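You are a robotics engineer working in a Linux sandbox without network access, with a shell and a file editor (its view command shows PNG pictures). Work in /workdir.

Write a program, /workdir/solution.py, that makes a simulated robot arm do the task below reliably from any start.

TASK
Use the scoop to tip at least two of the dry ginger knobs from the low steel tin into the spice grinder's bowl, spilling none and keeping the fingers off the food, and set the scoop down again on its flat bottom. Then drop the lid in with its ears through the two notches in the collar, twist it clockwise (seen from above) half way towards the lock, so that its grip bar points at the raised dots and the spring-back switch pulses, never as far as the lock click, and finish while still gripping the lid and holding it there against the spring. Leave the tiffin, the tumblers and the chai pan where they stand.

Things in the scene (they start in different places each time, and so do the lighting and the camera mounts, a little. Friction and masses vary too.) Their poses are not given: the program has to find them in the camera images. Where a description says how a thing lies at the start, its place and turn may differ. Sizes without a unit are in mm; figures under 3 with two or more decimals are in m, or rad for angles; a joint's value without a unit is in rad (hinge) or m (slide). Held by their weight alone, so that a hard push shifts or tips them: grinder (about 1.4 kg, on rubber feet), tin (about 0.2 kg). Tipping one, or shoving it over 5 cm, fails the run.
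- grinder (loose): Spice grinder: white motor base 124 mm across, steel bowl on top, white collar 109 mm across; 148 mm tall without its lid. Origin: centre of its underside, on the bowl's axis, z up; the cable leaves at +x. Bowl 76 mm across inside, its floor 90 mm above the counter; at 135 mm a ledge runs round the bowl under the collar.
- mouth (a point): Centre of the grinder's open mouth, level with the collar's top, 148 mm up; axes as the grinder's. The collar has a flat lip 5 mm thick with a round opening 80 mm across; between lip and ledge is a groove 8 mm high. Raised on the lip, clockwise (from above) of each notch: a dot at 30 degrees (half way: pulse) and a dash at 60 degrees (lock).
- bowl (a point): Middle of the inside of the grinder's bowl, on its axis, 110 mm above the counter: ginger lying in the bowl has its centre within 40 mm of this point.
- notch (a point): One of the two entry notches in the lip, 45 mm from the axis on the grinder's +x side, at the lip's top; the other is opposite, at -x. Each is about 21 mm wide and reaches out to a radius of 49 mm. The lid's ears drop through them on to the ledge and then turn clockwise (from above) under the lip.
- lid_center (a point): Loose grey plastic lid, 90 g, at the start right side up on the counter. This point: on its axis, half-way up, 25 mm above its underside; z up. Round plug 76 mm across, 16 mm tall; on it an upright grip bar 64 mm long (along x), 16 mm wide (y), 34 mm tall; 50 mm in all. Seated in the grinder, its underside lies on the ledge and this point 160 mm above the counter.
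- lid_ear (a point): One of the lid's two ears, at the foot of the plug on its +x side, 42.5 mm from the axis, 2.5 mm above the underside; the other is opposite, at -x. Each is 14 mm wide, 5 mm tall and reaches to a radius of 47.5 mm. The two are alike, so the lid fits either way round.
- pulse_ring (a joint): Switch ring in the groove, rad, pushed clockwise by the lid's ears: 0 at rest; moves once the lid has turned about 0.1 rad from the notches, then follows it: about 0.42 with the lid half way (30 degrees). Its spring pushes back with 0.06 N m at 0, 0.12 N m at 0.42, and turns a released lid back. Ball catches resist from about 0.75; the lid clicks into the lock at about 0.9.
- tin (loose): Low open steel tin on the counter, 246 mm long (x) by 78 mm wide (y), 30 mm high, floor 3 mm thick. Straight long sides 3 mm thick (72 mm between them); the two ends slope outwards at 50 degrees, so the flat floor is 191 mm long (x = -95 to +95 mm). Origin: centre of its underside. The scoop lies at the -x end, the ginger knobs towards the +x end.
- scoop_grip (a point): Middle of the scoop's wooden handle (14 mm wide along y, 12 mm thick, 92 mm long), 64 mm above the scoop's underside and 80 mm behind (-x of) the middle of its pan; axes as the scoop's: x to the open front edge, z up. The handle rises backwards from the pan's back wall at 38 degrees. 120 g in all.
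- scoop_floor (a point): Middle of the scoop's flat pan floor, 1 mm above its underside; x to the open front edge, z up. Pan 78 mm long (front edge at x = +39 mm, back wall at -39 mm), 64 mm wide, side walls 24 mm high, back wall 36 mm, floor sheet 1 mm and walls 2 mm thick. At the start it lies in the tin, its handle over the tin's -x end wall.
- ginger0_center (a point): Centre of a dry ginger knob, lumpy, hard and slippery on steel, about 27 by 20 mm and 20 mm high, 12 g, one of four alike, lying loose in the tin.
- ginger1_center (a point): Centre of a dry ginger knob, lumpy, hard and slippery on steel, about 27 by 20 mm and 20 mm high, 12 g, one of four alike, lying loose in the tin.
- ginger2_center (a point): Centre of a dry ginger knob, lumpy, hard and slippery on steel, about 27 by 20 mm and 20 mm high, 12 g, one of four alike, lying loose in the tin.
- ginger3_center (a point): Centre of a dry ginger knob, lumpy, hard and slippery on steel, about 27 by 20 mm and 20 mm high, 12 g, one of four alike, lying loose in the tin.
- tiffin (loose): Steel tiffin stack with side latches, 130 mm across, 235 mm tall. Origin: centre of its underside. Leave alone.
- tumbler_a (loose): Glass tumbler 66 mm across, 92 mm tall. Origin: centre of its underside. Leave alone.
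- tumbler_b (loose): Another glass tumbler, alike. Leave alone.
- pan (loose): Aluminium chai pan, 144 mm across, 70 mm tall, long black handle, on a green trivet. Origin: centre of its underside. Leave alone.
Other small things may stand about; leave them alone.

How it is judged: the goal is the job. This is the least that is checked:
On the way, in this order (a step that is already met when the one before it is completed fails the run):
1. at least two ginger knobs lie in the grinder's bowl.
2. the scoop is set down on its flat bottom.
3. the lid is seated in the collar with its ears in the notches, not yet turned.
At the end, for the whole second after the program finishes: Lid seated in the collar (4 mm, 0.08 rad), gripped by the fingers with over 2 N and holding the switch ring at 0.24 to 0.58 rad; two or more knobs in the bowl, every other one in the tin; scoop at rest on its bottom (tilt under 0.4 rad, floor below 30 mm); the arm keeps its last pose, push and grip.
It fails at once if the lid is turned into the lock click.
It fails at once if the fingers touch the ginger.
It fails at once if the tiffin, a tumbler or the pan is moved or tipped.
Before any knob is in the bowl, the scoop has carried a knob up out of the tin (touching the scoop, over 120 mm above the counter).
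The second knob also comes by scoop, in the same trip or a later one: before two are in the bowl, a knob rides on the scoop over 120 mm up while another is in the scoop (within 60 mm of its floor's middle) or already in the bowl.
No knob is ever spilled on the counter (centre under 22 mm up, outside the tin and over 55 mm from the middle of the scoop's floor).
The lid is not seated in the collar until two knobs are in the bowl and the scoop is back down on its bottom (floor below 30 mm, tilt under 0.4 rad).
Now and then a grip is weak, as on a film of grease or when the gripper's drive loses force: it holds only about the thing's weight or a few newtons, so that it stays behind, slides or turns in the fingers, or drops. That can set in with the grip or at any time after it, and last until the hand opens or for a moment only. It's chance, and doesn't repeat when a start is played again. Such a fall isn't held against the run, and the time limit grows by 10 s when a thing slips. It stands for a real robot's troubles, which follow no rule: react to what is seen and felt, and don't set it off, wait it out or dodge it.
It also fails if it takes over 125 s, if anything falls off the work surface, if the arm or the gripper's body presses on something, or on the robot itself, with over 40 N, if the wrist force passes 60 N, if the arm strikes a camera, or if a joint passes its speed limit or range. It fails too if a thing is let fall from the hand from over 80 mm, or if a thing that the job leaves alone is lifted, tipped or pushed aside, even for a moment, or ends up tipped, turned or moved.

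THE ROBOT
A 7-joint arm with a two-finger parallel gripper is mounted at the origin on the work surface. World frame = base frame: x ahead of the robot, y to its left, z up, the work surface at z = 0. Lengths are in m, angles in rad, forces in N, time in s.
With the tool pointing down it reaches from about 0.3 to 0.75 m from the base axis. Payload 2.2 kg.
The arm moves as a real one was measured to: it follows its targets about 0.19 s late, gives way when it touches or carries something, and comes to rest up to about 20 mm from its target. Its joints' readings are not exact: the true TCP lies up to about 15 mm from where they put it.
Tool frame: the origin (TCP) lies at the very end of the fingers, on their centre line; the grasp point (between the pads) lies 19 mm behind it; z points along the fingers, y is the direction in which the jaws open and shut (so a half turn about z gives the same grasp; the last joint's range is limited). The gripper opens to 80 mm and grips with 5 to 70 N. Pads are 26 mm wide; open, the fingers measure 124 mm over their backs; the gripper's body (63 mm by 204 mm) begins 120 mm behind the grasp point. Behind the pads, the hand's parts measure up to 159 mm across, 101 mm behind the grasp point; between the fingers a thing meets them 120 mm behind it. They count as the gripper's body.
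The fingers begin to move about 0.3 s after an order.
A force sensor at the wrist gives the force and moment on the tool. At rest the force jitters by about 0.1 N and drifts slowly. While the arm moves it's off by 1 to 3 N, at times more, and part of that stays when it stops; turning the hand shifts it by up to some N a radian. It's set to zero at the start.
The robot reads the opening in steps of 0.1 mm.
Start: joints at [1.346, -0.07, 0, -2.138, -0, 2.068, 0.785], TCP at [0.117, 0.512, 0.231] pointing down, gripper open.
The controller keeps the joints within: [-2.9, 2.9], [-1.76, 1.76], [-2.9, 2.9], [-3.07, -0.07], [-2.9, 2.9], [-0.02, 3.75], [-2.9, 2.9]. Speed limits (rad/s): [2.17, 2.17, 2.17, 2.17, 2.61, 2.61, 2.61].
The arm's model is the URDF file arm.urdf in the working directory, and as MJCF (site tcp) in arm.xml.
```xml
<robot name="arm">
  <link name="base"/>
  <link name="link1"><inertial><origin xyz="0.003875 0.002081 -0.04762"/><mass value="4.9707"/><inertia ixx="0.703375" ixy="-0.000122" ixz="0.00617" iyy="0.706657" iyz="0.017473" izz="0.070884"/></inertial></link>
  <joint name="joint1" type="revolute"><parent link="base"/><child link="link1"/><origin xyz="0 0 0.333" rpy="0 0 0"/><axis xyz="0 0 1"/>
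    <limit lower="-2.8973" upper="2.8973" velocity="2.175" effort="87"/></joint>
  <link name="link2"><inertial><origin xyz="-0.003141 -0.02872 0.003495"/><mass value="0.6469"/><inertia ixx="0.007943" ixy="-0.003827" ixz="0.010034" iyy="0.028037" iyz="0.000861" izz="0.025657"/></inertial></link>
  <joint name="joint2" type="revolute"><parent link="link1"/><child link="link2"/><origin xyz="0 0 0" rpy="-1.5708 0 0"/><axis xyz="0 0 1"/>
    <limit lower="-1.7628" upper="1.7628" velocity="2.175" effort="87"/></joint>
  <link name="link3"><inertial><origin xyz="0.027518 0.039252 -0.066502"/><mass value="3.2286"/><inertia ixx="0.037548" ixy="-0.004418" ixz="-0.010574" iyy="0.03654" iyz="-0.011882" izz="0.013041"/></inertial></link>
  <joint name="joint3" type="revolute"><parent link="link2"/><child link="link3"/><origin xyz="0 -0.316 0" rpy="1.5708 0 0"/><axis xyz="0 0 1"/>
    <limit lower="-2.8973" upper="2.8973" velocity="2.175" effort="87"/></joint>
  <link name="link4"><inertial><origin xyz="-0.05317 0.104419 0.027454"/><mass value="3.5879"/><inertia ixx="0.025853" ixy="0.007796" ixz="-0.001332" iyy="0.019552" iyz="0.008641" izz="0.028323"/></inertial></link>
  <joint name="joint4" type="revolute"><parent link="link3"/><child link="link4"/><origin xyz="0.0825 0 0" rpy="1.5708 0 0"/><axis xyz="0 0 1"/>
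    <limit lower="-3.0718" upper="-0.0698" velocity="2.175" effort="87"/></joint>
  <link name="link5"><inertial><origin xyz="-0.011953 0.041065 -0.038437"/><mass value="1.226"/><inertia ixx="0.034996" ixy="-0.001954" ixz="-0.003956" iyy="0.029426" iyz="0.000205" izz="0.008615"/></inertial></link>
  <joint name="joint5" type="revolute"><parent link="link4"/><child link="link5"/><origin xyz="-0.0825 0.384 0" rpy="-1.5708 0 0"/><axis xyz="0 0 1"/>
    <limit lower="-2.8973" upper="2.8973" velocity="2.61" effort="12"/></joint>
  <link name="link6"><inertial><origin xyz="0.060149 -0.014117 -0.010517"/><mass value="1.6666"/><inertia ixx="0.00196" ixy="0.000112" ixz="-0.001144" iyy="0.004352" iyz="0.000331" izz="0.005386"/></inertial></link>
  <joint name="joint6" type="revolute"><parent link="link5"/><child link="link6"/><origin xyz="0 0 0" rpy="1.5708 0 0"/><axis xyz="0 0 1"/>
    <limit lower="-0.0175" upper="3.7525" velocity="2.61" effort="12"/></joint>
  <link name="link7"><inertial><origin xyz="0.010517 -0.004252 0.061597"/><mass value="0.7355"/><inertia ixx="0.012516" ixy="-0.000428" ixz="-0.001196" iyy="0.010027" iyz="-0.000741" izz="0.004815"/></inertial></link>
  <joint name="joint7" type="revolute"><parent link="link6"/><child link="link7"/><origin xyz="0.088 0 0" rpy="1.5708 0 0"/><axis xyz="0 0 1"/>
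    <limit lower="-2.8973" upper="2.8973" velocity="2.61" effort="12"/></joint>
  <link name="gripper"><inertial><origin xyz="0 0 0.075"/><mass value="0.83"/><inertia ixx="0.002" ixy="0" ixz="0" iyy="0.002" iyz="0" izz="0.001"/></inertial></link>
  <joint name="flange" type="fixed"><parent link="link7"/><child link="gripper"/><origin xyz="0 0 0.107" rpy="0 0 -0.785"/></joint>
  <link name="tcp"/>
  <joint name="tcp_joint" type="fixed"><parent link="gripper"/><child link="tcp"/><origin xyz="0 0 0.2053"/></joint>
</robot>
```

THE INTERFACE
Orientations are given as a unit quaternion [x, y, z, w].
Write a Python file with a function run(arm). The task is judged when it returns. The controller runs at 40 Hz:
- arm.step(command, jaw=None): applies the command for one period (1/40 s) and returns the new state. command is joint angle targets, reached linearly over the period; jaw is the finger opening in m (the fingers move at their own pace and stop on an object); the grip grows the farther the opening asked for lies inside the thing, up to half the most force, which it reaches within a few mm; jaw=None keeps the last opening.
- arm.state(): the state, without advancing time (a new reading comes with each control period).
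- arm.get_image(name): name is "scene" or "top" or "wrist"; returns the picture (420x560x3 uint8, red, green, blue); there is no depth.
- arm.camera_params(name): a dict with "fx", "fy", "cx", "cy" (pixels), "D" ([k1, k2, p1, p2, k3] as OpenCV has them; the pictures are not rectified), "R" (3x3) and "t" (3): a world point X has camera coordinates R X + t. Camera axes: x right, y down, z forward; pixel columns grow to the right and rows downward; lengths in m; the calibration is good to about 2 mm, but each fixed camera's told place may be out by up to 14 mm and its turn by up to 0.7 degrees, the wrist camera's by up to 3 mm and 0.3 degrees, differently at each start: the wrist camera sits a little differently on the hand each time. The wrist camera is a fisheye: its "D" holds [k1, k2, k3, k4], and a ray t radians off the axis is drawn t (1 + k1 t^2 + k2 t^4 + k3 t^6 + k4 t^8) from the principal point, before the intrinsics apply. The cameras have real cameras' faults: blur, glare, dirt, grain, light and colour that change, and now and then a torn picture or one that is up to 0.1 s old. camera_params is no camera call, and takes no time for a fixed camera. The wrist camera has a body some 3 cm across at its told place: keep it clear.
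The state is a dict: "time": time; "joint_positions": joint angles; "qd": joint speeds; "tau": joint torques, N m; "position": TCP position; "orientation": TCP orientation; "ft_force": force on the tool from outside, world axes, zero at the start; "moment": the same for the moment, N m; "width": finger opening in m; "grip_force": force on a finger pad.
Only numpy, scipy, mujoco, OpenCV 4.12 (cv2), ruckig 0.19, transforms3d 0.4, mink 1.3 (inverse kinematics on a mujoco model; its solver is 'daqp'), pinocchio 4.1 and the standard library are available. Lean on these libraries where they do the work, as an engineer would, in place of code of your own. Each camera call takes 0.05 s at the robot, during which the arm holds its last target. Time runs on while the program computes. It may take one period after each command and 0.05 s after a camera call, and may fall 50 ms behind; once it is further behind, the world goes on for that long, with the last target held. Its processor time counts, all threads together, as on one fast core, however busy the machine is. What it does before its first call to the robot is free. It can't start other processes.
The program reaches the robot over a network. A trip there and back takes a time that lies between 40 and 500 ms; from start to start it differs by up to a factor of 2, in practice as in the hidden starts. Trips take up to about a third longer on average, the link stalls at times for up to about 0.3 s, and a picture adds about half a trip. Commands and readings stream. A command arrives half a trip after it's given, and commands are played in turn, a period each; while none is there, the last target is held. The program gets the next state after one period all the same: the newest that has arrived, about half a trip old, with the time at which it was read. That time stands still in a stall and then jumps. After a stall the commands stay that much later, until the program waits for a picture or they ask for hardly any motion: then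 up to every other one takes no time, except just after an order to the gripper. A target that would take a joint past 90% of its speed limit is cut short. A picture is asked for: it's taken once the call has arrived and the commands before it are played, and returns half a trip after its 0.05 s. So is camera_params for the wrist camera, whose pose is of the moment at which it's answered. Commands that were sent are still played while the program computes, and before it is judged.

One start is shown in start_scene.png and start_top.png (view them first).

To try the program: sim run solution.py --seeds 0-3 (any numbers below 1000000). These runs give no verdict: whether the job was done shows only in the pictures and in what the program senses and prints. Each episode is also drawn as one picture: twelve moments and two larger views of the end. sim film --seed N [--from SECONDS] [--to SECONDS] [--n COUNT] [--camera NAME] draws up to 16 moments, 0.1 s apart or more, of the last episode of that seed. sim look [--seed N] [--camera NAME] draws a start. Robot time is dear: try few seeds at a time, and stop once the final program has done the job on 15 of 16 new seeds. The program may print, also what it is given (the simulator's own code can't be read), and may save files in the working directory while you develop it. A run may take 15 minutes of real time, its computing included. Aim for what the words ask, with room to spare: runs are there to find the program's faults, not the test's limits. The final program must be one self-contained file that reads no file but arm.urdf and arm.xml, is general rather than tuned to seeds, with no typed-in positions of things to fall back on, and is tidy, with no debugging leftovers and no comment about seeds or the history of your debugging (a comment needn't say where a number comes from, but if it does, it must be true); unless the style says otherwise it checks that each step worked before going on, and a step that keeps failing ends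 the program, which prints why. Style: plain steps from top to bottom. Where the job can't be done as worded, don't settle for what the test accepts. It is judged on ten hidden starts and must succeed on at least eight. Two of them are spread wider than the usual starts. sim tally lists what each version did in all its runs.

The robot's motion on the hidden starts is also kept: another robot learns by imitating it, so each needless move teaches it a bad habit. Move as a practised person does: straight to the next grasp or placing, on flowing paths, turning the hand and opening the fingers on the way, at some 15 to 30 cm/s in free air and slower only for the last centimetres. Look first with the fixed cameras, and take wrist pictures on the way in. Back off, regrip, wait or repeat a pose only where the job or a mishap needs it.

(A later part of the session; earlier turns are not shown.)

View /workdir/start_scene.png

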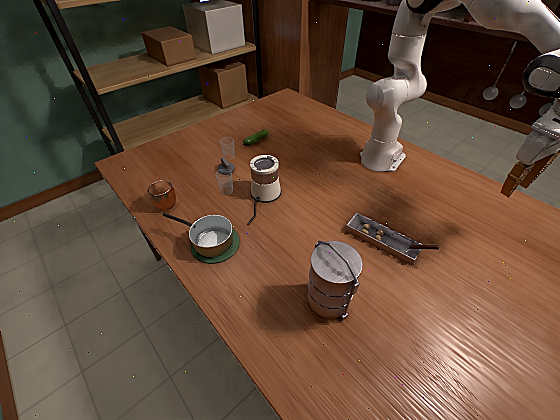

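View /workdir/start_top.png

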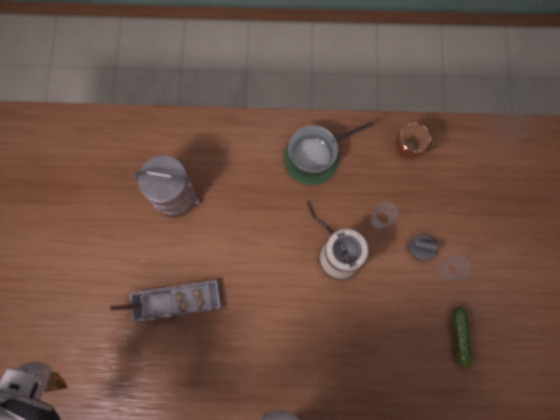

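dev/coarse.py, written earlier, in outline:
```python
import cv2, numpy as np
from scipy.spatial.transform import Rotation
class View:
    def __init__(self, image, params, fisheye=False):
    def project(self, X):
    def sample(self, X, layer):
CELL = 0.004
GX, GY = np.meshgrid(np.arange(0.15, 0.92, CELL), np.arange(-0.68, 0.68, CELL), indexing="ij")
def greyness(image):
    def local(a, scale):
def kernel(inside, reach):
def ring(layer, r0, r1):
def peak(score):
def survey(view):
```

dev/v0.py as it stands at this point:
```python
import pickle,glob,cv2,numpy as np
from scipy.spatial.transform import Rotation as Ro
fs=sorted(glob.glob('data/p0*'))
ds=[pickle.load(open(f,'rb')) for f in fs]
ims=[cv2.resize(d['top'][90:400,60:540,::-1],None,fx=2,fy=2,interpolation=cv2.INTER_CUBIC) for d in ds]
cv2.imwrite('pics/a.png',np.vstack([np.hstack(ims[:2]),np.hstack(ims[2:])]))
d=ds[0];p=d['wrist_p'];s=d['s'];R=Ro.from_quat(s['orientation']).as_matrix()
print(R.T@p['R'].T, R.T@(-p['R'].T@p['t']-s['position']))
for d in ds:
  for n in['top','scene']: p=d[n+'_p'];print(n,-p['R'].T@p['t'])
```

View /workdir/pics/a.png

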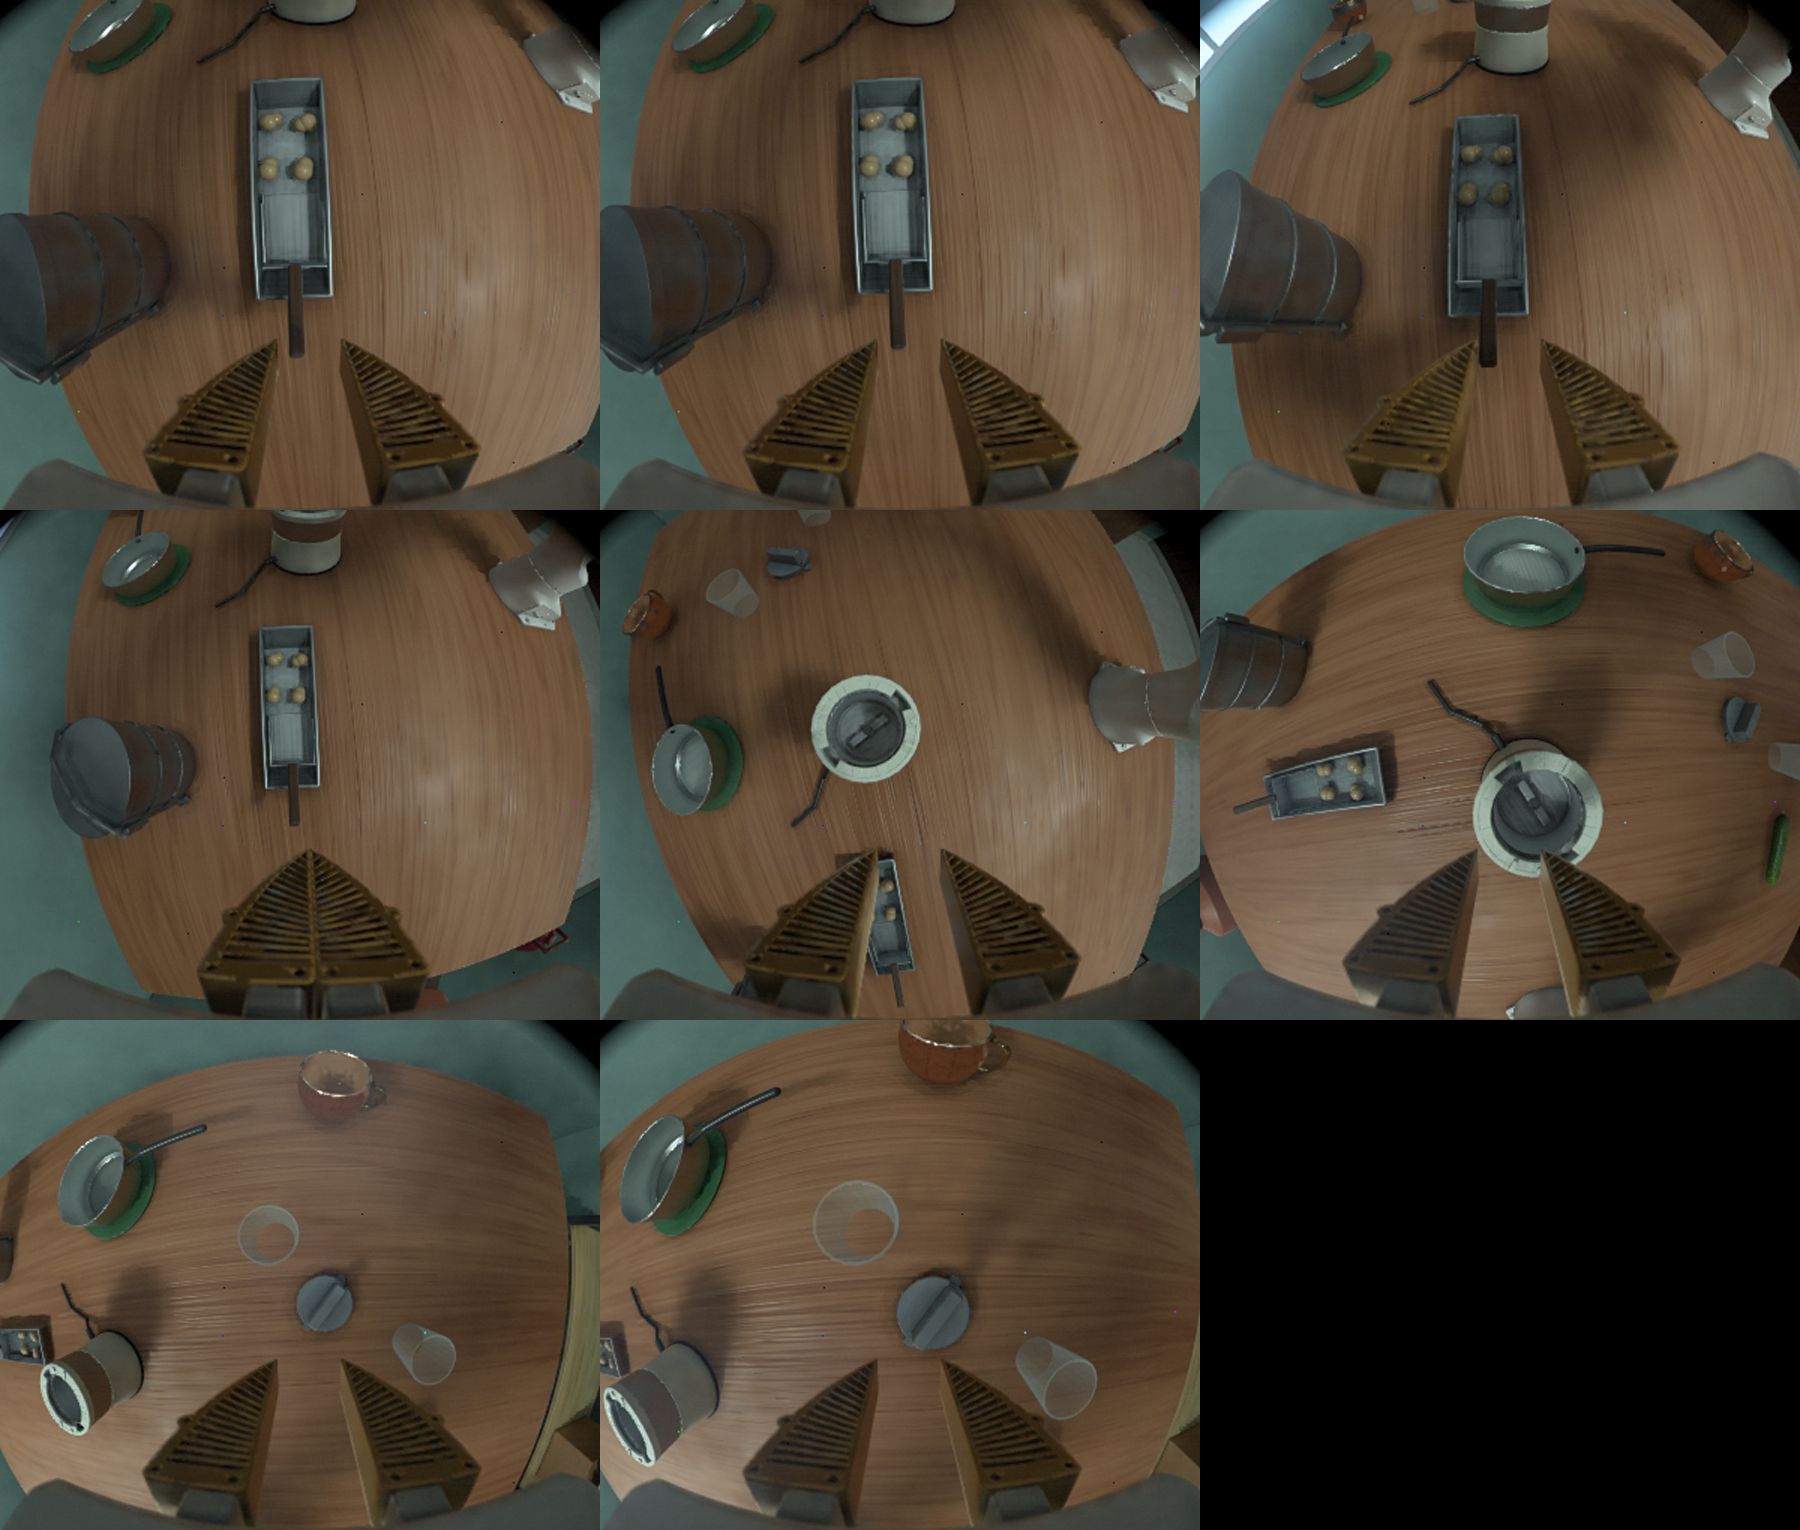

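```bash
cd /workdir; cat > dev/plot.py <<'E'
import cv2,numpy as np
COL=[(0,0,220),(0,150,0),(220,0,0),(0,160,220),(180,0,180),(150,150,0),(60,60,60)]
def plot(panels,fn,W=1700,H=200):
    out=[]
    for name,t,Y in panels:
        Y=np.asarray(Y,float); Y=Y.reshape(len(t),-1); t=np.asarray(t)
        im=np.full((H,W,3),255,np.uint8); lo,hi=np.nanmin(Y),np.nanmax(Y)+1e-9
        X=lambda a:60+(a-t[0])/(t[-1]-t[0])*(W-70); F=lambda y:H-15-(y-lo)/(hi-lo)*(H-25)
        st=10**np.floor(np.log10((hi-lo)/2)); st*=2 if (hi-lo)/st>8 else 1
        for y in np.arange(np.ceil(lo/st)*st,hi,st):
            cv2.line(im,(60,int(F(y))),(W,int(F(y))),(225,)*3); cv2.putText(im,'%.3g'%(round(y/st)*st),(2,int(F(y))+4),0,.4,(0,0,0))
        for x in np.arange(np.ceil(t[0]),t[-1]):
            cv2.line(im,(int(X(x)),0),(int(X(x)),H),(225,)*3); cv2.putText(im,'%d'%x,(int(X(x)),H-3),0,.35,(0,0,0))
        for j in range(Y.shape[1]): cv2.polylines(im,[(np.c_[X(t),F(Y[:,j])]*8).astype(np.int32)],0,COL[j%7],1,cv2.LINE_AA,3)
        cv2.putText(im,name,(70,14),0,.5,(0,0,0)); im[-1]=0; out.append(im)
    cv2.imwrite(fn,np.vstack(out))
E
cat > dev/id.py <<'E'
import pickle,glob,numpy as np,mujoco,sys
from scipy.signal import savgol_filter
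from plot import plot
np.set_printoptions(precision=2,suppress=True,linewidth=200)
d=pickle.load(open(sorted(glob.glob('data/p1*'))[0],'rb'));L=d['log']
A=lambda k:np.array([l[k] for l in L])
t,q,qd,tau,cmd=A('time'),A('joint_positions'),A('qd'),A('tau'),A('cmd')
# program clock
tp=t.copy(); br=np.r_[0,np.where(np.diff(t)>.4)[0]+1,len(t)]
for a,b in zip(br[:-1],br[1:]):
    k=np.arange(b-a)*.025; tp[a:b]=k+np.median(t[a:b]-k)
tu,i=np.unique(t,return_index=True); T=np.arange(t[0],t[-1],.025)
I=lambda tt,Y,T:np.stack([np.interp(T,tt,Y[:,j]) for j in range(Y.shape[1])],1)
Q,V,TAU=I(tu,q[i],T),I(tu,qd[i],T),I(tu,tau[i],T); ACC=savgol_filter(V,5,2,deriv=1,delta=.025,axis=0)
m=mujoco.MjModel.from_xml_path('arm.xml');D=mujoco.MjData(m)
Js=[];ID=[];G=[]
for k in range(len(T)):
    D.qpos[:]=Q[k];D.qvel[:]=0;D.qacc[:]=0;mujoco.mj_inverse(m,D);g=D.qfrc_inverse.copy();G.append(g)
    D.qvel[:]=V[k];D.qacc[:]=ACC[k];mujoco.mj_inverse(m,D);ID.append(D.qfrc_inverse-g)
    jp=np.zeros((3,7));jr=jp.copy();mujoco.mj_jac(m,D,jp,jr,D.xpos[-1],m.nbody-1);Js.append((jp,jr))
G=np.array(G);ID=np.array(ID)
plot([('tau-g',T,TAU-G),('id',T,ID),('v',T,V),('dt',t,t-tp)],'pics/a.png',H=280)
ok=(T<14.3)|(T>15.8)
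for dl in np.arange(.12,.34,.02):
    C=I(tp+dl,cmd,T);E=C-Q;R=[];Y=[]
    for k in np.where(ok)[0]:
        jp,jr=Js[k];P=jp.T@jp;Rr=jr.T@jr
        X=np.c_[np.diag(E[k]),P@E[k],Rr@E[k],-np.diag(V[k]),-P@V[k],-Rr@V[k],-np.diag(np.sign(V[k])),np.eye(7)]
        s=abs(V[k])>.02;R.append(X[s]);Y.append(ID[k][s])
    R=np.vstack(R);Y=np.concatenate(Y)
    # fix scale with Kq1..7 mean
    x=np.linalg.lstsq(R,Y,rcond=None)[0];print('%.2f'%dl,np.std(R@x-Y).round(3),x[:7],x[7:9],x[9:16],x[16:18],x[18:25],x[25:])
E
python dev/id.py
```

View /workdir/pics/a.png

```text
0.12 0.542 [ 5.75  9.76 -1.72 -0.85  0.34  1.37  1.04] [57.12 -0.92] [ 0.33  2.74  0.76 -0.18  0.23  0.34  0.36] [16.76 -0.34] [-0.03  0.64 -0.31  0.04 -0.01  0.01  0.01] [ 0.54  0.21  0.08 -0.15  0.06 -0.04 -0.  ]
0.14 0.533 [ 6.17 10.38 -1.73 -0.81  0.39  1.47  1.09] [62.49 -0.97] [ 0.39  2.91  0.76 -0.14  0.24  0.36  0.38] [17.62 -0.35] [-0.02  0.64 -0.32  0.05 -0.01  0.01  0.01] [ 0.53  0.24  0.09 -0.16  0.06 -0.04 -0.  ]
0.16 0.525 [ 6.64 11.05 -1.73 -0.72  0.44  1.6   1.15] [68.81 -1.01] [ 0.47  3.08  0.75 -0.08  0.26  0.38  0.39] [18.57 -0.36] [-0.01  0.63 -0.32  0.06 -0.01  0.01  0.01] [ 0.52  0.27  0.1  -0.17  0.06 -0.04 -0.01]
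0.18 0.516 [ 7.2  11.78 -1.74 -0.58  0.5   1.75  1.21] [76.38 -1.05] [ 0.55  3.26  0.74 -0.01  0.27  0.41  0.4 ] [19.63 -0.36] [ 0.01  0.61 -0.32  0.07 -0.01  0.01  0.01] [ 0.5   0.3   0.11 -0.19  0.06 -0.05 -0.01]
0.20 0.508 [ 7.84 12.57 -1.75 -0.36  0.56  1.94  1.27] [85.53 -1.08] [0.64 3.45 0.73 0.1  0.29 0.44 0.41] [20.83 -0.37] [ 0.04  0.6  -0.32  0.08 -0.01  0.01  0.01] [ 0.49  0.34  0.12 -0.21  0.06 -0.05 -0.01]
0.22 0.498 [ 8.62 13.41 -1.74 -0.02  0.63  2.18  1.33] [96.78 -1.08] [0.74 3.64 0.71 0.24 0.3  0.47 0.42] [22.18 -0.36] [ 0.07  0.58 -0.32  0.1  -0.    0.01  0.01] [ 0.47  0.39  0.14 -0.23  0.06 -0.05 -0.02]
0.24 0.488 [ 9.57 14.28 -1.72  0.51  0.72  2.51  1.38] [110.75  -1.06] [0.86 3.83 0.69 0.43 0.32 0.52 0.44] [23.72 -0.35] [ 0.1   0.56 -0.32  0.13 -0.    0.01  0.01] [ 0.44  0.45  0.16 -0.27  0.06 -0.06 -0.02]
0.26 0.477 [10.74 15.12 -1.69  1.34  0.81  2.96  1.43] [128.4  -1. ] [1.   4.01 0.67 0.7  0.34 0.59 0.45] [25.49 -0.34] [ 0.15  0.54 -0.32  0.16  0.    0.01  0.01] [ 0.42  0.52  0.18 -0.31  0.06 -0.07 -0.03]
0.28 0.466 [12.2  15.86 -1.63  2.62  0.91  3.63  1.47] [151.1  -0.9] [1.17 4.16 0.64 1.07 0.36 0.69 0.46] [27.57 -0.33] [ 0.21  0.5  -0.32  0.22  0.01  0.02  0.01] [ 0.38  0.6   0.21 -0.37  0.06 -0.07 -0.03]
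0.30 0.454 [14.04 16.37 -1.53  4.56  1.02  4.66  1.46] [180.65  -0.77] [1.36 4.27 0.6  1.58 0.39 0.83 0.47] [29.97 -0.32] [ 0.29  0.46 -0.33  0.29  0.01  0.03  0.02] [ 0.33  0.7   0.25 -0.45  0.05 -0.08 -0.04]
0.32 0.441 [16.47 16.57 -1.36  7.3   1.16  6.21  1.25] [218.5   -0.58] [1.6  4.33 0.54 2.22 0.43 1.05 0.46] [32.51 -0.32] [ 0.41  0.4  -0.33  0.39  0.02  0.05  0.02] [ 0.26  0.83  0.29 -0.55  0.05 -0.09 -0.05]
0.34 0.431 [19.43 16.45 -1.17 10.69  1.42  8.42  0.53] [265.51  -0.38] [1.83 4.38 0.45 2.91 0.48 1.32 0.39] [34.92 -0.35] [ 0.55  0.32 -0.34  0.52  0.03  0.08  0.02] [ 0.16  0.98  0.34 -0.68  0.04 -0.09 -0.07]
```

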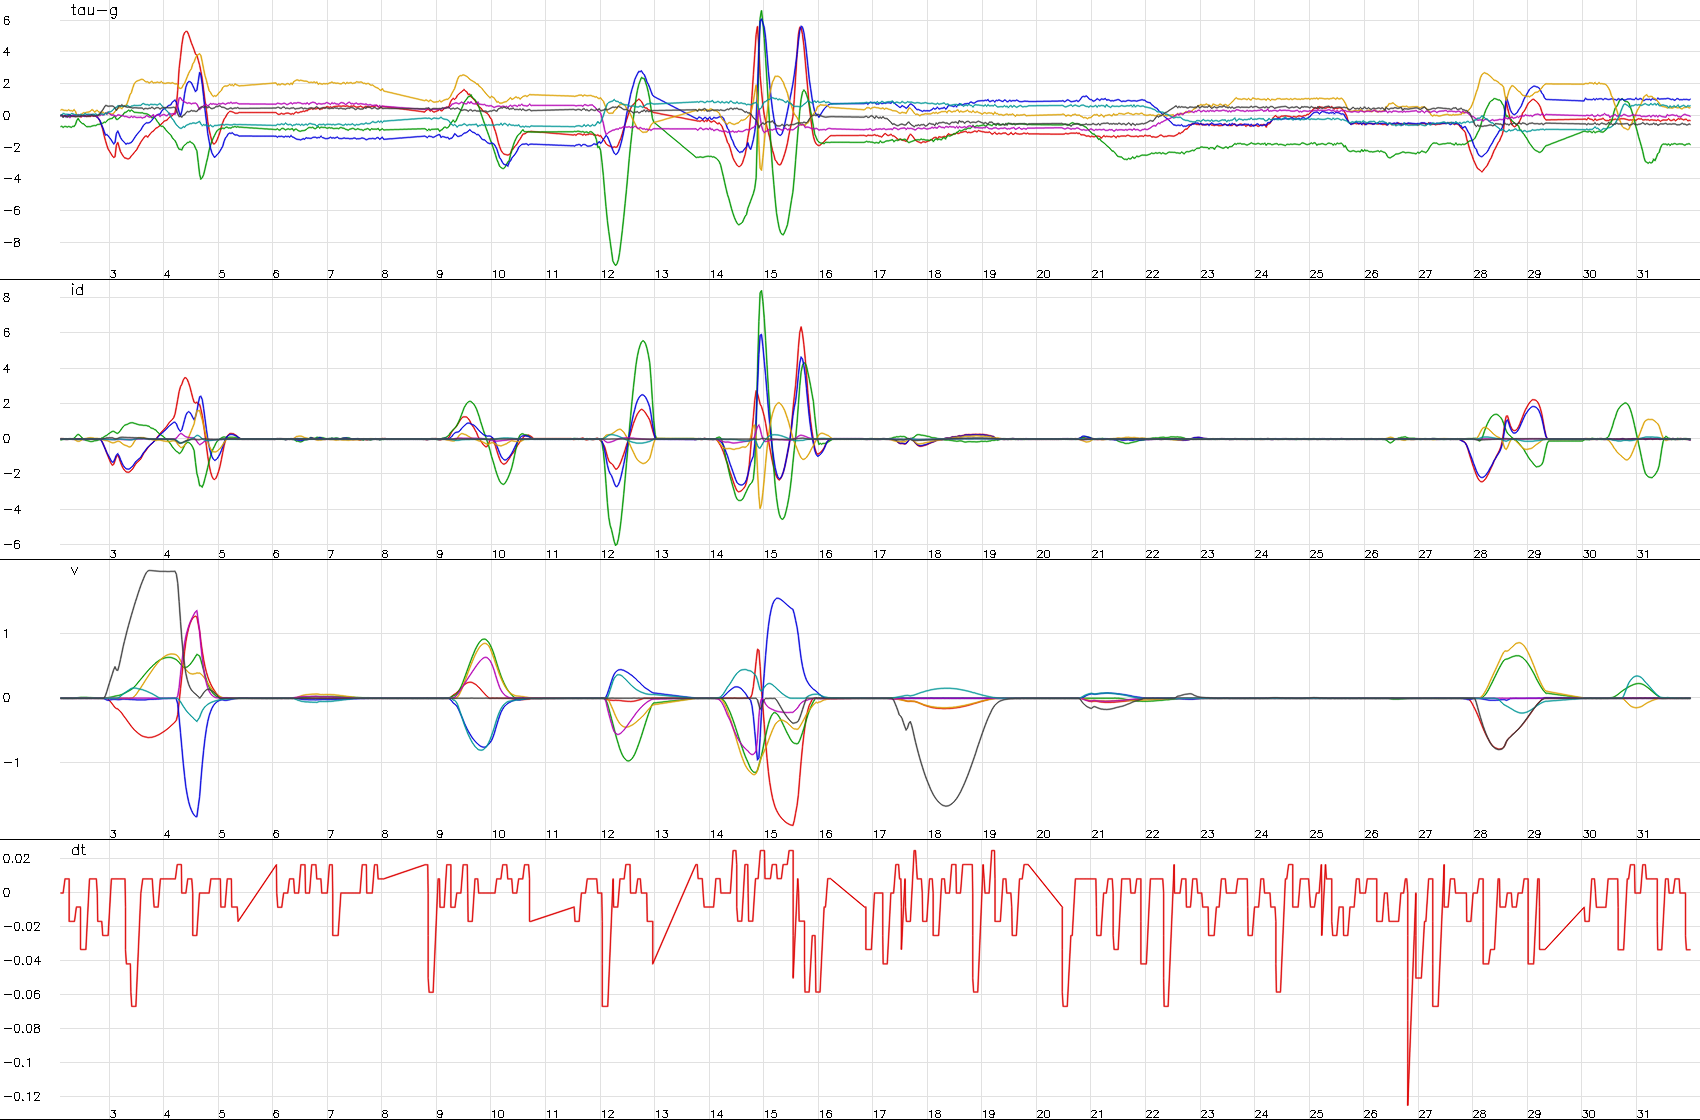

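```bash
cd /workdir; python - <<'E'
s=open('dev/id.py').read()
s=s[:s.index("for dl in")]+'''
best=None
for dl in np.arange(.2,.46,.02):
    C=I(tp+dl,cmd,T);E=C-Q;R=[];Y=[]
    for k in np.where(ok&(abs(V).max(1)<.3))[0]:
        jp,jr=Js[k];P=jp.T@jp;Rr=jr.T@jr
        X=np.c_[np.diag(E[k]),P@E[k],Rr@E[k],-np.diag(V[k]),-P@V[k],-Rr@V[k],np.eye(7),G[k]]
        R.append(X);Y.append((TAU-G)[k])
    R=np.vstack(R);Y=np.concatenate(Y);w=np.ones(len(Y))
    for it in range(10):
        x=np.linalg.lstsq(R*w[:,None],Y*w,rcond=None)[0];r=R@x-Y;w=1/np.sqrt(1+(r/.1)**2)
    print('%.2f'%dl,np.mean(abs(r)).round(3),x[:7],x[7:9],x[9:16],x[16:18],x[18:])
F=TAU-G-ID
for j in range(7):
    print(j,[ '%.2f'%np.median(F[:,j][(V[:,j]>a)&(V[:,j]<b)]) for a,b in [(-2,-.5),(-.5,-.1),(-.1,-.02),(-.02,-.004),(.004,.02),(.02,.1),(.1,.5),(.5,2)]])
'''
open('dev/id2.py','w').write(s)
E
python dev/id2.py 2>/dev/null
```

```text
0.20 0.266 [37.03 27.54 54.19 23.32 37.59 27.85 -0.23] [261.23   5.31] [ 5.7   7.95  9.41  3.8   6.16  5.59 -1.81] [36.99  0.65] [ 0.01 -0.68 -0.14  0.4   0.01  0.09 -0.04 -0.01]
0.22 0.242 [35.48 27.98 55.01 23.54 37.89 28.21 -0.22] [287.88   5.29] [ 4.75  7.59  8.81  4.41  5.79  5.43 -1.8 ] [39.28  0.52] [-0.02 -0.58 -0.13  0.33  0.01  0.08 -0.03 -0.01]
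0.24 0.218 [33.88 28.04 55.99 23.38 38.3  28.58 -0.06] [310.61   5.09] [ 3.95  7.12  8.69  4.65  5.28  5.23 -1.85] [41.38  0.39] [-0.04 -0.51 -0.12  0.28  0.    0.08 -0.03 -0.01]
0.26 0.194 [32.83 28.07 56.42 23.16 38.54 28.84  0.07] [327.33   4.9 ] [ 3.53  6.74  8.42  4.77  4.43  4.9  -1.98] [42.91  0.31] [-0.05 -0.46 -0.11  0.24  0.    0.08 -0.02 -0.01]
0.28 0.172 [32.   28.1  56.72 23.02 38.46 29.01  0.17] [340.07   4.78] [ 3.33  6.47  8.34  4.91  3.25  4.5  -2.14] [43.67  0.31] [-0.06 -0.43 -0.11  0.22  0.    0.08 -0.02 -0.01]
0.30 0.152 [31.36 27.95 56.98 23.12 38.64 29.06  0.1 ] [348.64   4.81] [ 3.07  6.38  8.23  5.06  2.59  4.05 -2.27] [43.66  0.29] [-0.07 -0.41 -0.11  0.21 -0.    0.08 -0.02 -0.01]
0.32 0.137 [30.7  27.66 57.18 23.1  39.   29.09 -0.1 ] [361.75   4.99] [ 3.01  6.37  7.87  5.31  2.41  3.44 -2.31] [41.5   0.19] [-0.09 -0.4  -0.11  0.2  -0.01  0.08 -0.01 -0.01]
0.34 0.13 [30.91 28.56 56.71 23.12 39.34 29.08 -0.27] [369.07   5.14] [ 3.69  6.41  7.27  5.54  1.99  2.95 -2.49] [38.38  0.21] [-0.09 -0.36 -0.09  0.17 -0.01  0.07 -0.01 -0.01]
0.36 0.128 [31.52 27.71 56.75 23.85 39.23 28.87 -0.59] [368.95   5.41] [ 2.45  6.29  7.13  5.73  1.98  2.56 -2.33] [35.89 -0.08] [-0.08 -0.39 -0.11  0.18 -0.01  0.07 -0.01 -0.01]
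0.38 0.132 [31.34 28.71 56.45 24.49 39.52 28.76 -0.62] [368.35   5.38] [-0.66  6.42  7.18  5.93  3.07  2.18 -1.86] [31.79 -0.63] [-0.07 -0.35 -0.1   0.16 -0.01  0.07 -0.   -0.01]
0.40 0.14 [32.25 29.26 55.8  25.01 39.47 28.43 -0.95] [361.67   5.68] [-1.77  6.57  6.53  5.98  2.17  1.69 -1.87] [26.93 -0.77] [-0.05 -0.33 -0.09  0.15 -0.01  0.07  0.   -0.01]
0.42 0.149 [32.97 29.41 55.29 25.06 39.19 28.23 -1.09] [357.48   5.8 ] [-2.2   5.96  5.32  6.01  0.82  1.12 -1.98] [21.24 -0.81] [-0.04 -0.33 -0.09  0.14 -0.01  0.06  0.01 -0.  ]
0.44 0.158 [33.27 29.59 55.15 24.73 38.98 28.19 -0.85] [352.66   5.54] [-2.94  5.84  3.86  5.99 -0.28  0.6  -2.  ] [15.75 -0.92] [-0.03 -0.33 -0.09  0.14 -0.01  0.06  0.01 -0.  ]
0 ['-0.89', '-1.20', '-1.26', '-1.27', '0.59', '0.56', '0.48', '1.84']
1 ['-3.13', '-2.94', '-2.42', '-2.43', '-0.82', '-0.84', '-0.77', '-0.79']
2 ['-1.02', '-1.72', '-1.35', '-0.59', '1.01', '0.97', '0.37', '1.04']
3 ['0.26', '0.29', '0.05', '0.06', '2.01', '2.04', '2.10', '1.92']
4 ['-0.80', '-0.80', '-0.88', '-0.82', '0.77', '0.77', '0.73', '0.70']
5 ['-0.56', '-0.63', '-0.58', '-0.65', '0.80', '0.74', '0.74', 'nan']
6 ['-0.50', '-0.52', '-0.54', '-0.51', '0.55', '0.54', '0.49', '0.46']
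```

```bash
cd /workdir; sed -i "s/^# program clock/cmd=np.clip(cmd,-2.9,2.9) if 0 else np.c_[cmd[:,:6],np.clip(cmd[:,6],-2.9,2.9)]/; s/D.xpos\[-1\],m.nbody-1/D.xpos[-1]+float(sys.argv[1])*D.xmat[-1].reshape(3,3)[:,2],m.nbody-1/; s/np.arange(.2,.46,.02)/np.arange(.28,.38,.03)/; s/ok=(T<14.3)|(T>15.8)/ok=(T<6)|(T>15.8)/" dev/id2.py; for z in -0.107 0 0.1 0.2; do echo $z; python dev/id2.py $z 2>/dev/null | head -4; done
cat > dev/v3.py <<'E'
import pickle,glob,cv2,numpy as np
from coarse import *
out=[]
for f in sorted(glob.glob('data/p0*')):
    d=pickle.load(open(f,'rb')); o=survey(View(d['top'],d['top_p'])); c=o['tiffin'][0]
    row=[]
    for n in ['scene','top','wrist']:
        v=View(d[n],d[n+'_p'],n=='wrist'); u=v.project(np.r_[c,.11]); S=4; x0,y0=int(u[0])-60,int(u[1])-60
        im=cv2.resize(np.pad(d[n],((60,60),(60,60),(0,0)))[y0+60:y0+180,x0+60:x0+180,::-1],None,fx=S,fy=S,interpolation=cv2.INTER_CUBIC)
        a=np.linspace(0,6.29,40)
        for z in (0,.18,.235):
            cv2.polylines(im,[((v.project(np.c_[c[0]+.065*np.cos(a),c[1]+.065*np.sin(a),0*a+z])-[x0,y0]+.5)*S).astype(np.int32)],0,(0,255,0))
        row.append(im)
    out.append(np.vstack(row))
cv2.imwrite('pics/a.png',np.hstack(out))
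E
python dev/v3.py
```

View /workdir/pics/a.png

```text
-0.107
0.28 0.12 [50.35 30.21 36.76 32.7  41.86 23.72 11.61] [306.97  12.59] [9.09 8.61 5.48 6.18 6.06 4.03 1.89] [40.18  2.44] [-0.02  0.38 -0.04 -0.39 -0.03 -0.09 -0.    0.02]
0.31 0.098 [49.87 28.59 37.79 31.34 42.07 23.48 11.83] [333.58  12.48] [8.   7.72 4.71 6.31 4.7  2.71 1.29] [35.07  2.25] [-0.02  0.38 -0.04 -0.38 -0.03 -0.09 -0.    0.02]
0.34 0.091 [49.92 25.12 38.7  29.88 41.71 23.4  11.73] [365.44  12.62] [6.68 7.49 5.11 6.23 3.89 2.27 1.27] [33.15  1.81] [-0.02  0.27 -0.04 -0.32 -0.02 -0.08 -0.    0.01]
0.37 0.096 [50.42 24.56 37.85 30.07 41.08 23.18 11.59] [376.73  12.79] [5.33 7.57 3.86 6.44 2.81 1.88 1.17] [31.44  1.39] [-0.01  0.26 -0.04 -0.33 -0.02 -0.08 -0.    0.01]
0
0.28 0.088 [40.04 29.83 49.21 26.31 35.82 25.01  9.45] [382.96  14.64] [5.49 7.55 6.59 5.51 5.93 3.09 1.87] [40.53  2.5 ] [-0.   -0.01 -0.01 -0.12 -0.   -0.03 -0.    0.  ]
0.31 0.058 [39.95 30.26 49.45 26.53 35.75 25.05  9.6 ] [381.59  14.6 ] [5.55 7.47 6.78 5.52 3.93 2.82 1.21] [40.81  2.38] [-0.    0.01 -0.01 -0.14 -0.   -0.03 -0.01  0.  ]
0.34 0.045 [39.77 29.29 50.15 25.51 35.15 25.17  9.43] [402.65  14.84] [5.54 6.64 6.11 5.75 2.93 2.24 1.02] [36.46  2.11] [-0.   -0.01 -0.01 -0.13  0.   -0.03 -0.    0.  ]
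0.37 0.053 [40.45 29.68 49.94 25.4  34.53 25.01  9.37] [404.85  14.91] [5.5  6.46 5.71 5.71 1.71 1.82 0.8 ] [34.61  1.77] [ 0.    0.   -0.01 -0.14  0.   -0.03 -0.    0.  ]
0.1
0.28 0.093 [33.33 36.87 55.19 31.07 34.47 23.16 12.49] [252.27  11.76] [7.65 9.48 6.97 4.97 3.14 2.67 1.68] [28.5   2.62] [-0.11 -0.34 -0.09  0.13  0.01  0.01 -0.    0.  ]
0.31 0.076 [30.4  38.51 57.72 29.48 33.84 23.6  13.11] [293.59  11.24] [5.72 8.76 7.05 5.35 3.11 2.35 1.64] [29.47  1.88] [-0.12 -0.2  -0.1   0.05  0.02  0.   -0.    0.  ]
0.34 0.072 [29.9  40.18 58.47 27.24 33.18 23.75 13.12] [309.91  11.28] [4.93 8.72 6.9  4.23 2.44 1.92 1.57] [27.94  1.5 ] [-0.12 -0.1  -0.09 -0.03  0.02 -0.   -0.    0.01]
0.37 0.083 [30.05 41.09 58.24 27.33 32.94 23.61 13.21] [312.63  11.23] [3.74 8.36 6.04 4.48 1.7  1.37 1.44] [24.77  1.11] [-0.12 -0.04 -0.09 -0.06  0.02 -0.    0.    0.01]
0.2
0.28 0.113 [31.37 38.21 57.17 38.08 31.98 20.22 13.57] [170.57  10.72] [ 7.93 10.53  8.02  6.16  2.99  2.09  1.8 ] [15.09  2.48] [-0.17 -0.59 -0.15  0.3   0.03 -0.   -0.    0.  ]
0.31 0.105 [31.18 39.92 57.53 36.63 31.3  20.05 13.44] [177.08  10.93] [ 6.38 11.36  7.97  5.04  3.1   1.71  1.59] [11.42  1.92] [-0.17 -0.53 -0.16  0.25  0.03 -0.01 -0.    0.01]
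0.34 0.109 [32.12 41.54 56.26 35.68 30.92 20.04 13.08] [172.42  11.32] [ 4.29 10.97  7.25  4.09  2.76  1.38  1.59] [9.82 1.47] [-0.16 -0.43 -0.15  0.17  0.03 -0.02 -0.    0.01]
0.37 0.116 [31.25 42.85 56.98 35.58 31.45 20.19 13.67] [172.1   10.79] [3.6  9.66 5.61 4.18 1.29 1.01 1.27] [9.69 1.27] [-0.17 -0.33 -0.16  0.11  0.03 -0.01  0.    0.01]
```

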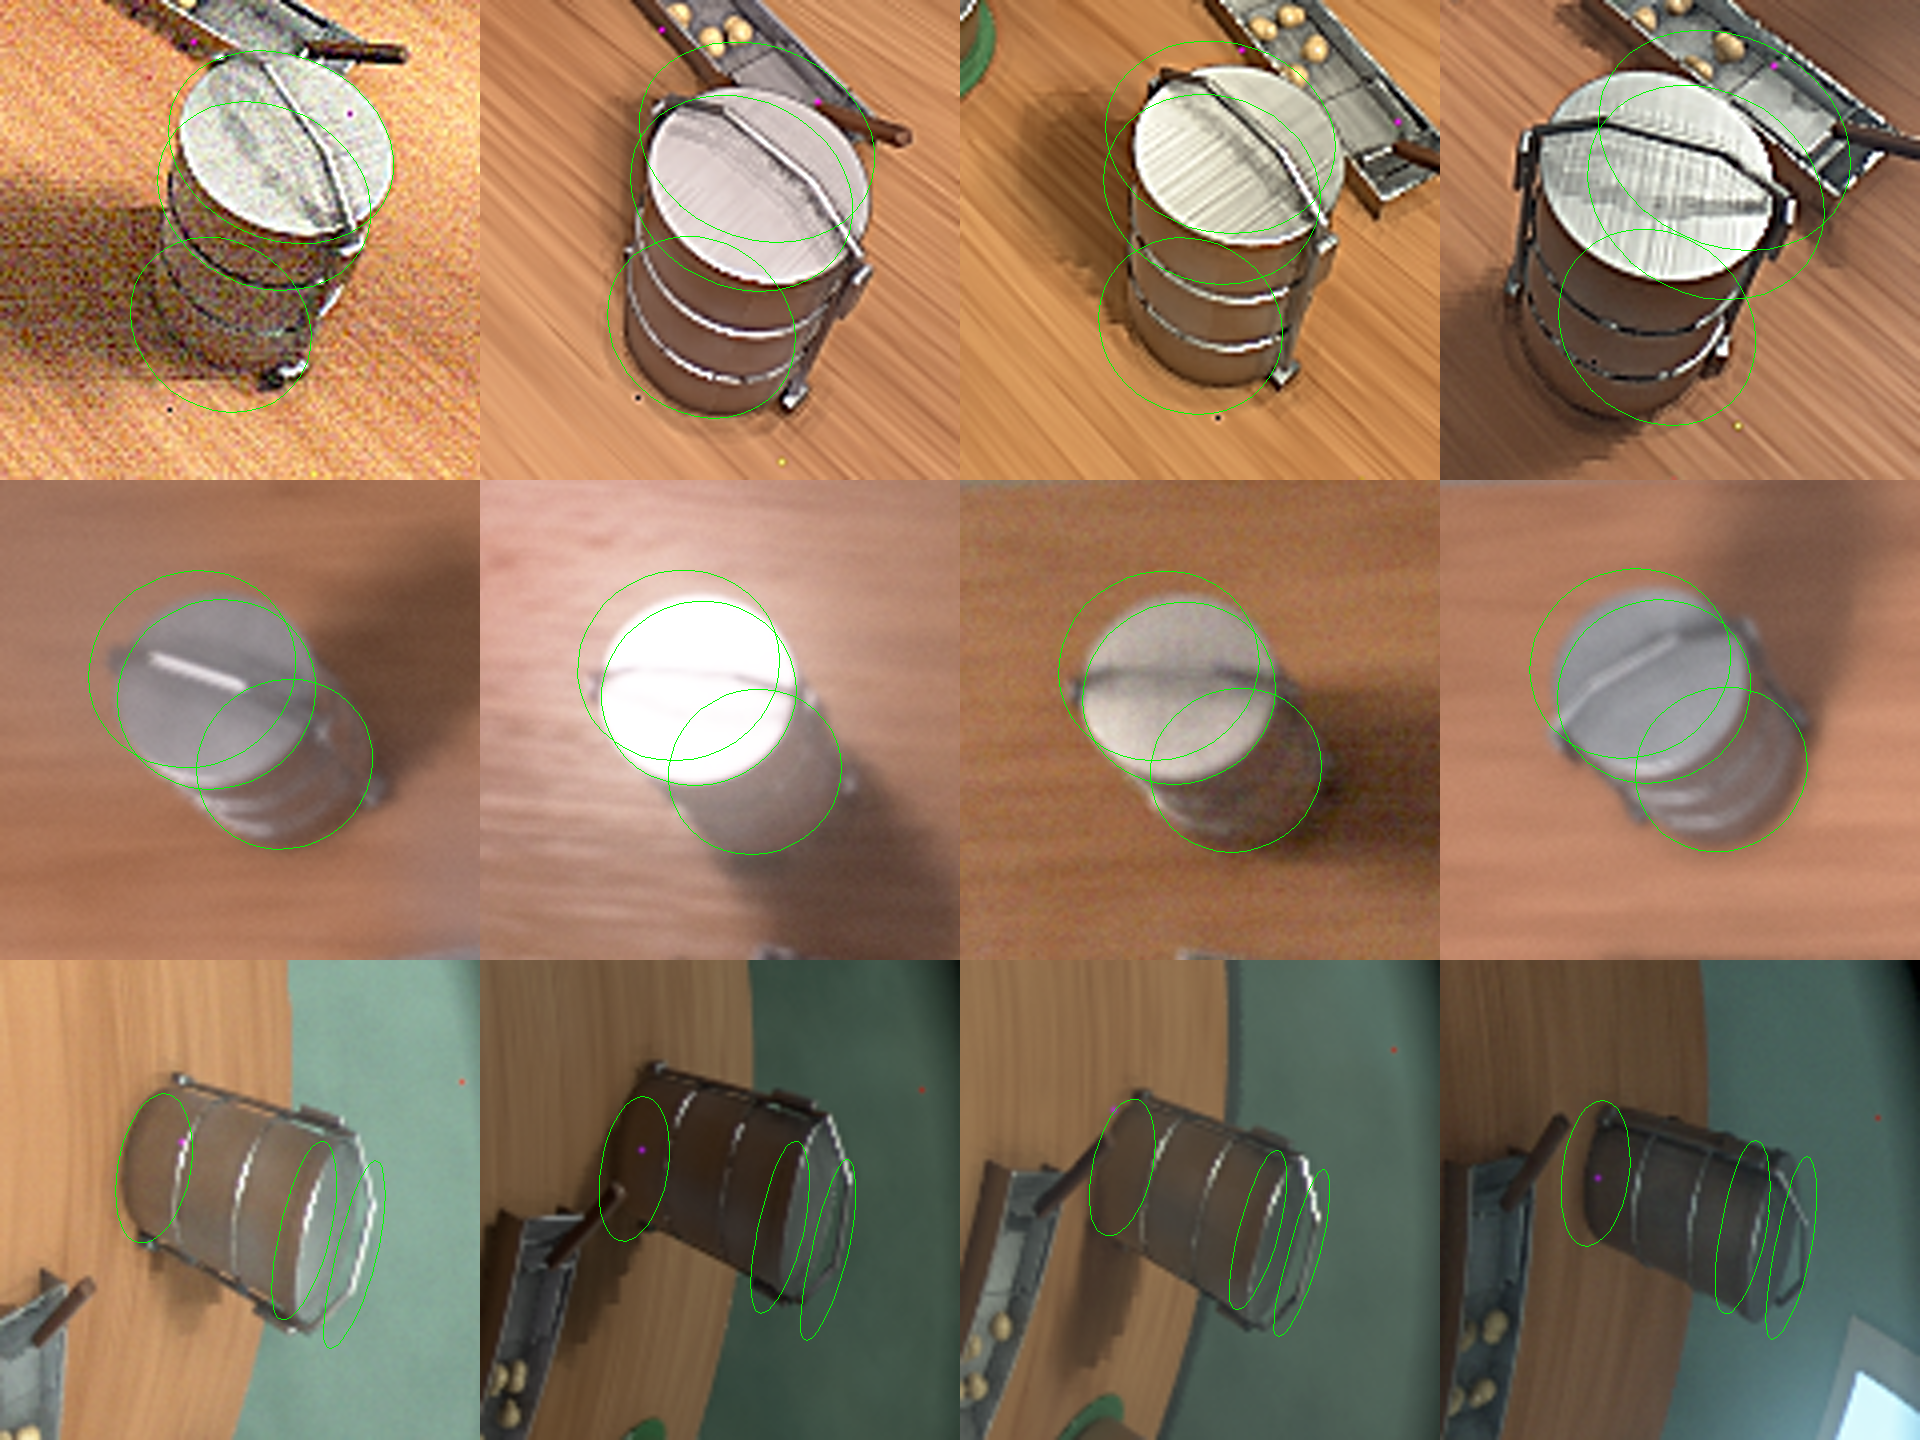

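```bash
cd /workdir; cat > dev/v4.py <<'E'
import pickle,glob,cv2,numpy as np
d=pickle.load(open(sorted(glob.glob('data/p1*'))[0],'rb'))
P={p['tag']:p['im'] for p in d['pics']}
def c(t,x,y,w=100,h=100,S=6): return cv2.resize(cv2.convertScaleAbs(P[t][y-h//2:y+h//2,x-w//2:x+w//2,::-1],alpha=1.4),None,fx=S,fy=S,interpolation=cv2.INTER_CUBIC)
cv2.imwrite('pics/a.png',np.hstack([c('tin2',285,143,100,200),np.vstack([c('gr1',267,146),c('gr2',315,203)]),np.vstack([c('lid2',312,195),c('closed',297,240)])]))
E
python dev/v4.py
```

View /workdir/pics/a.png

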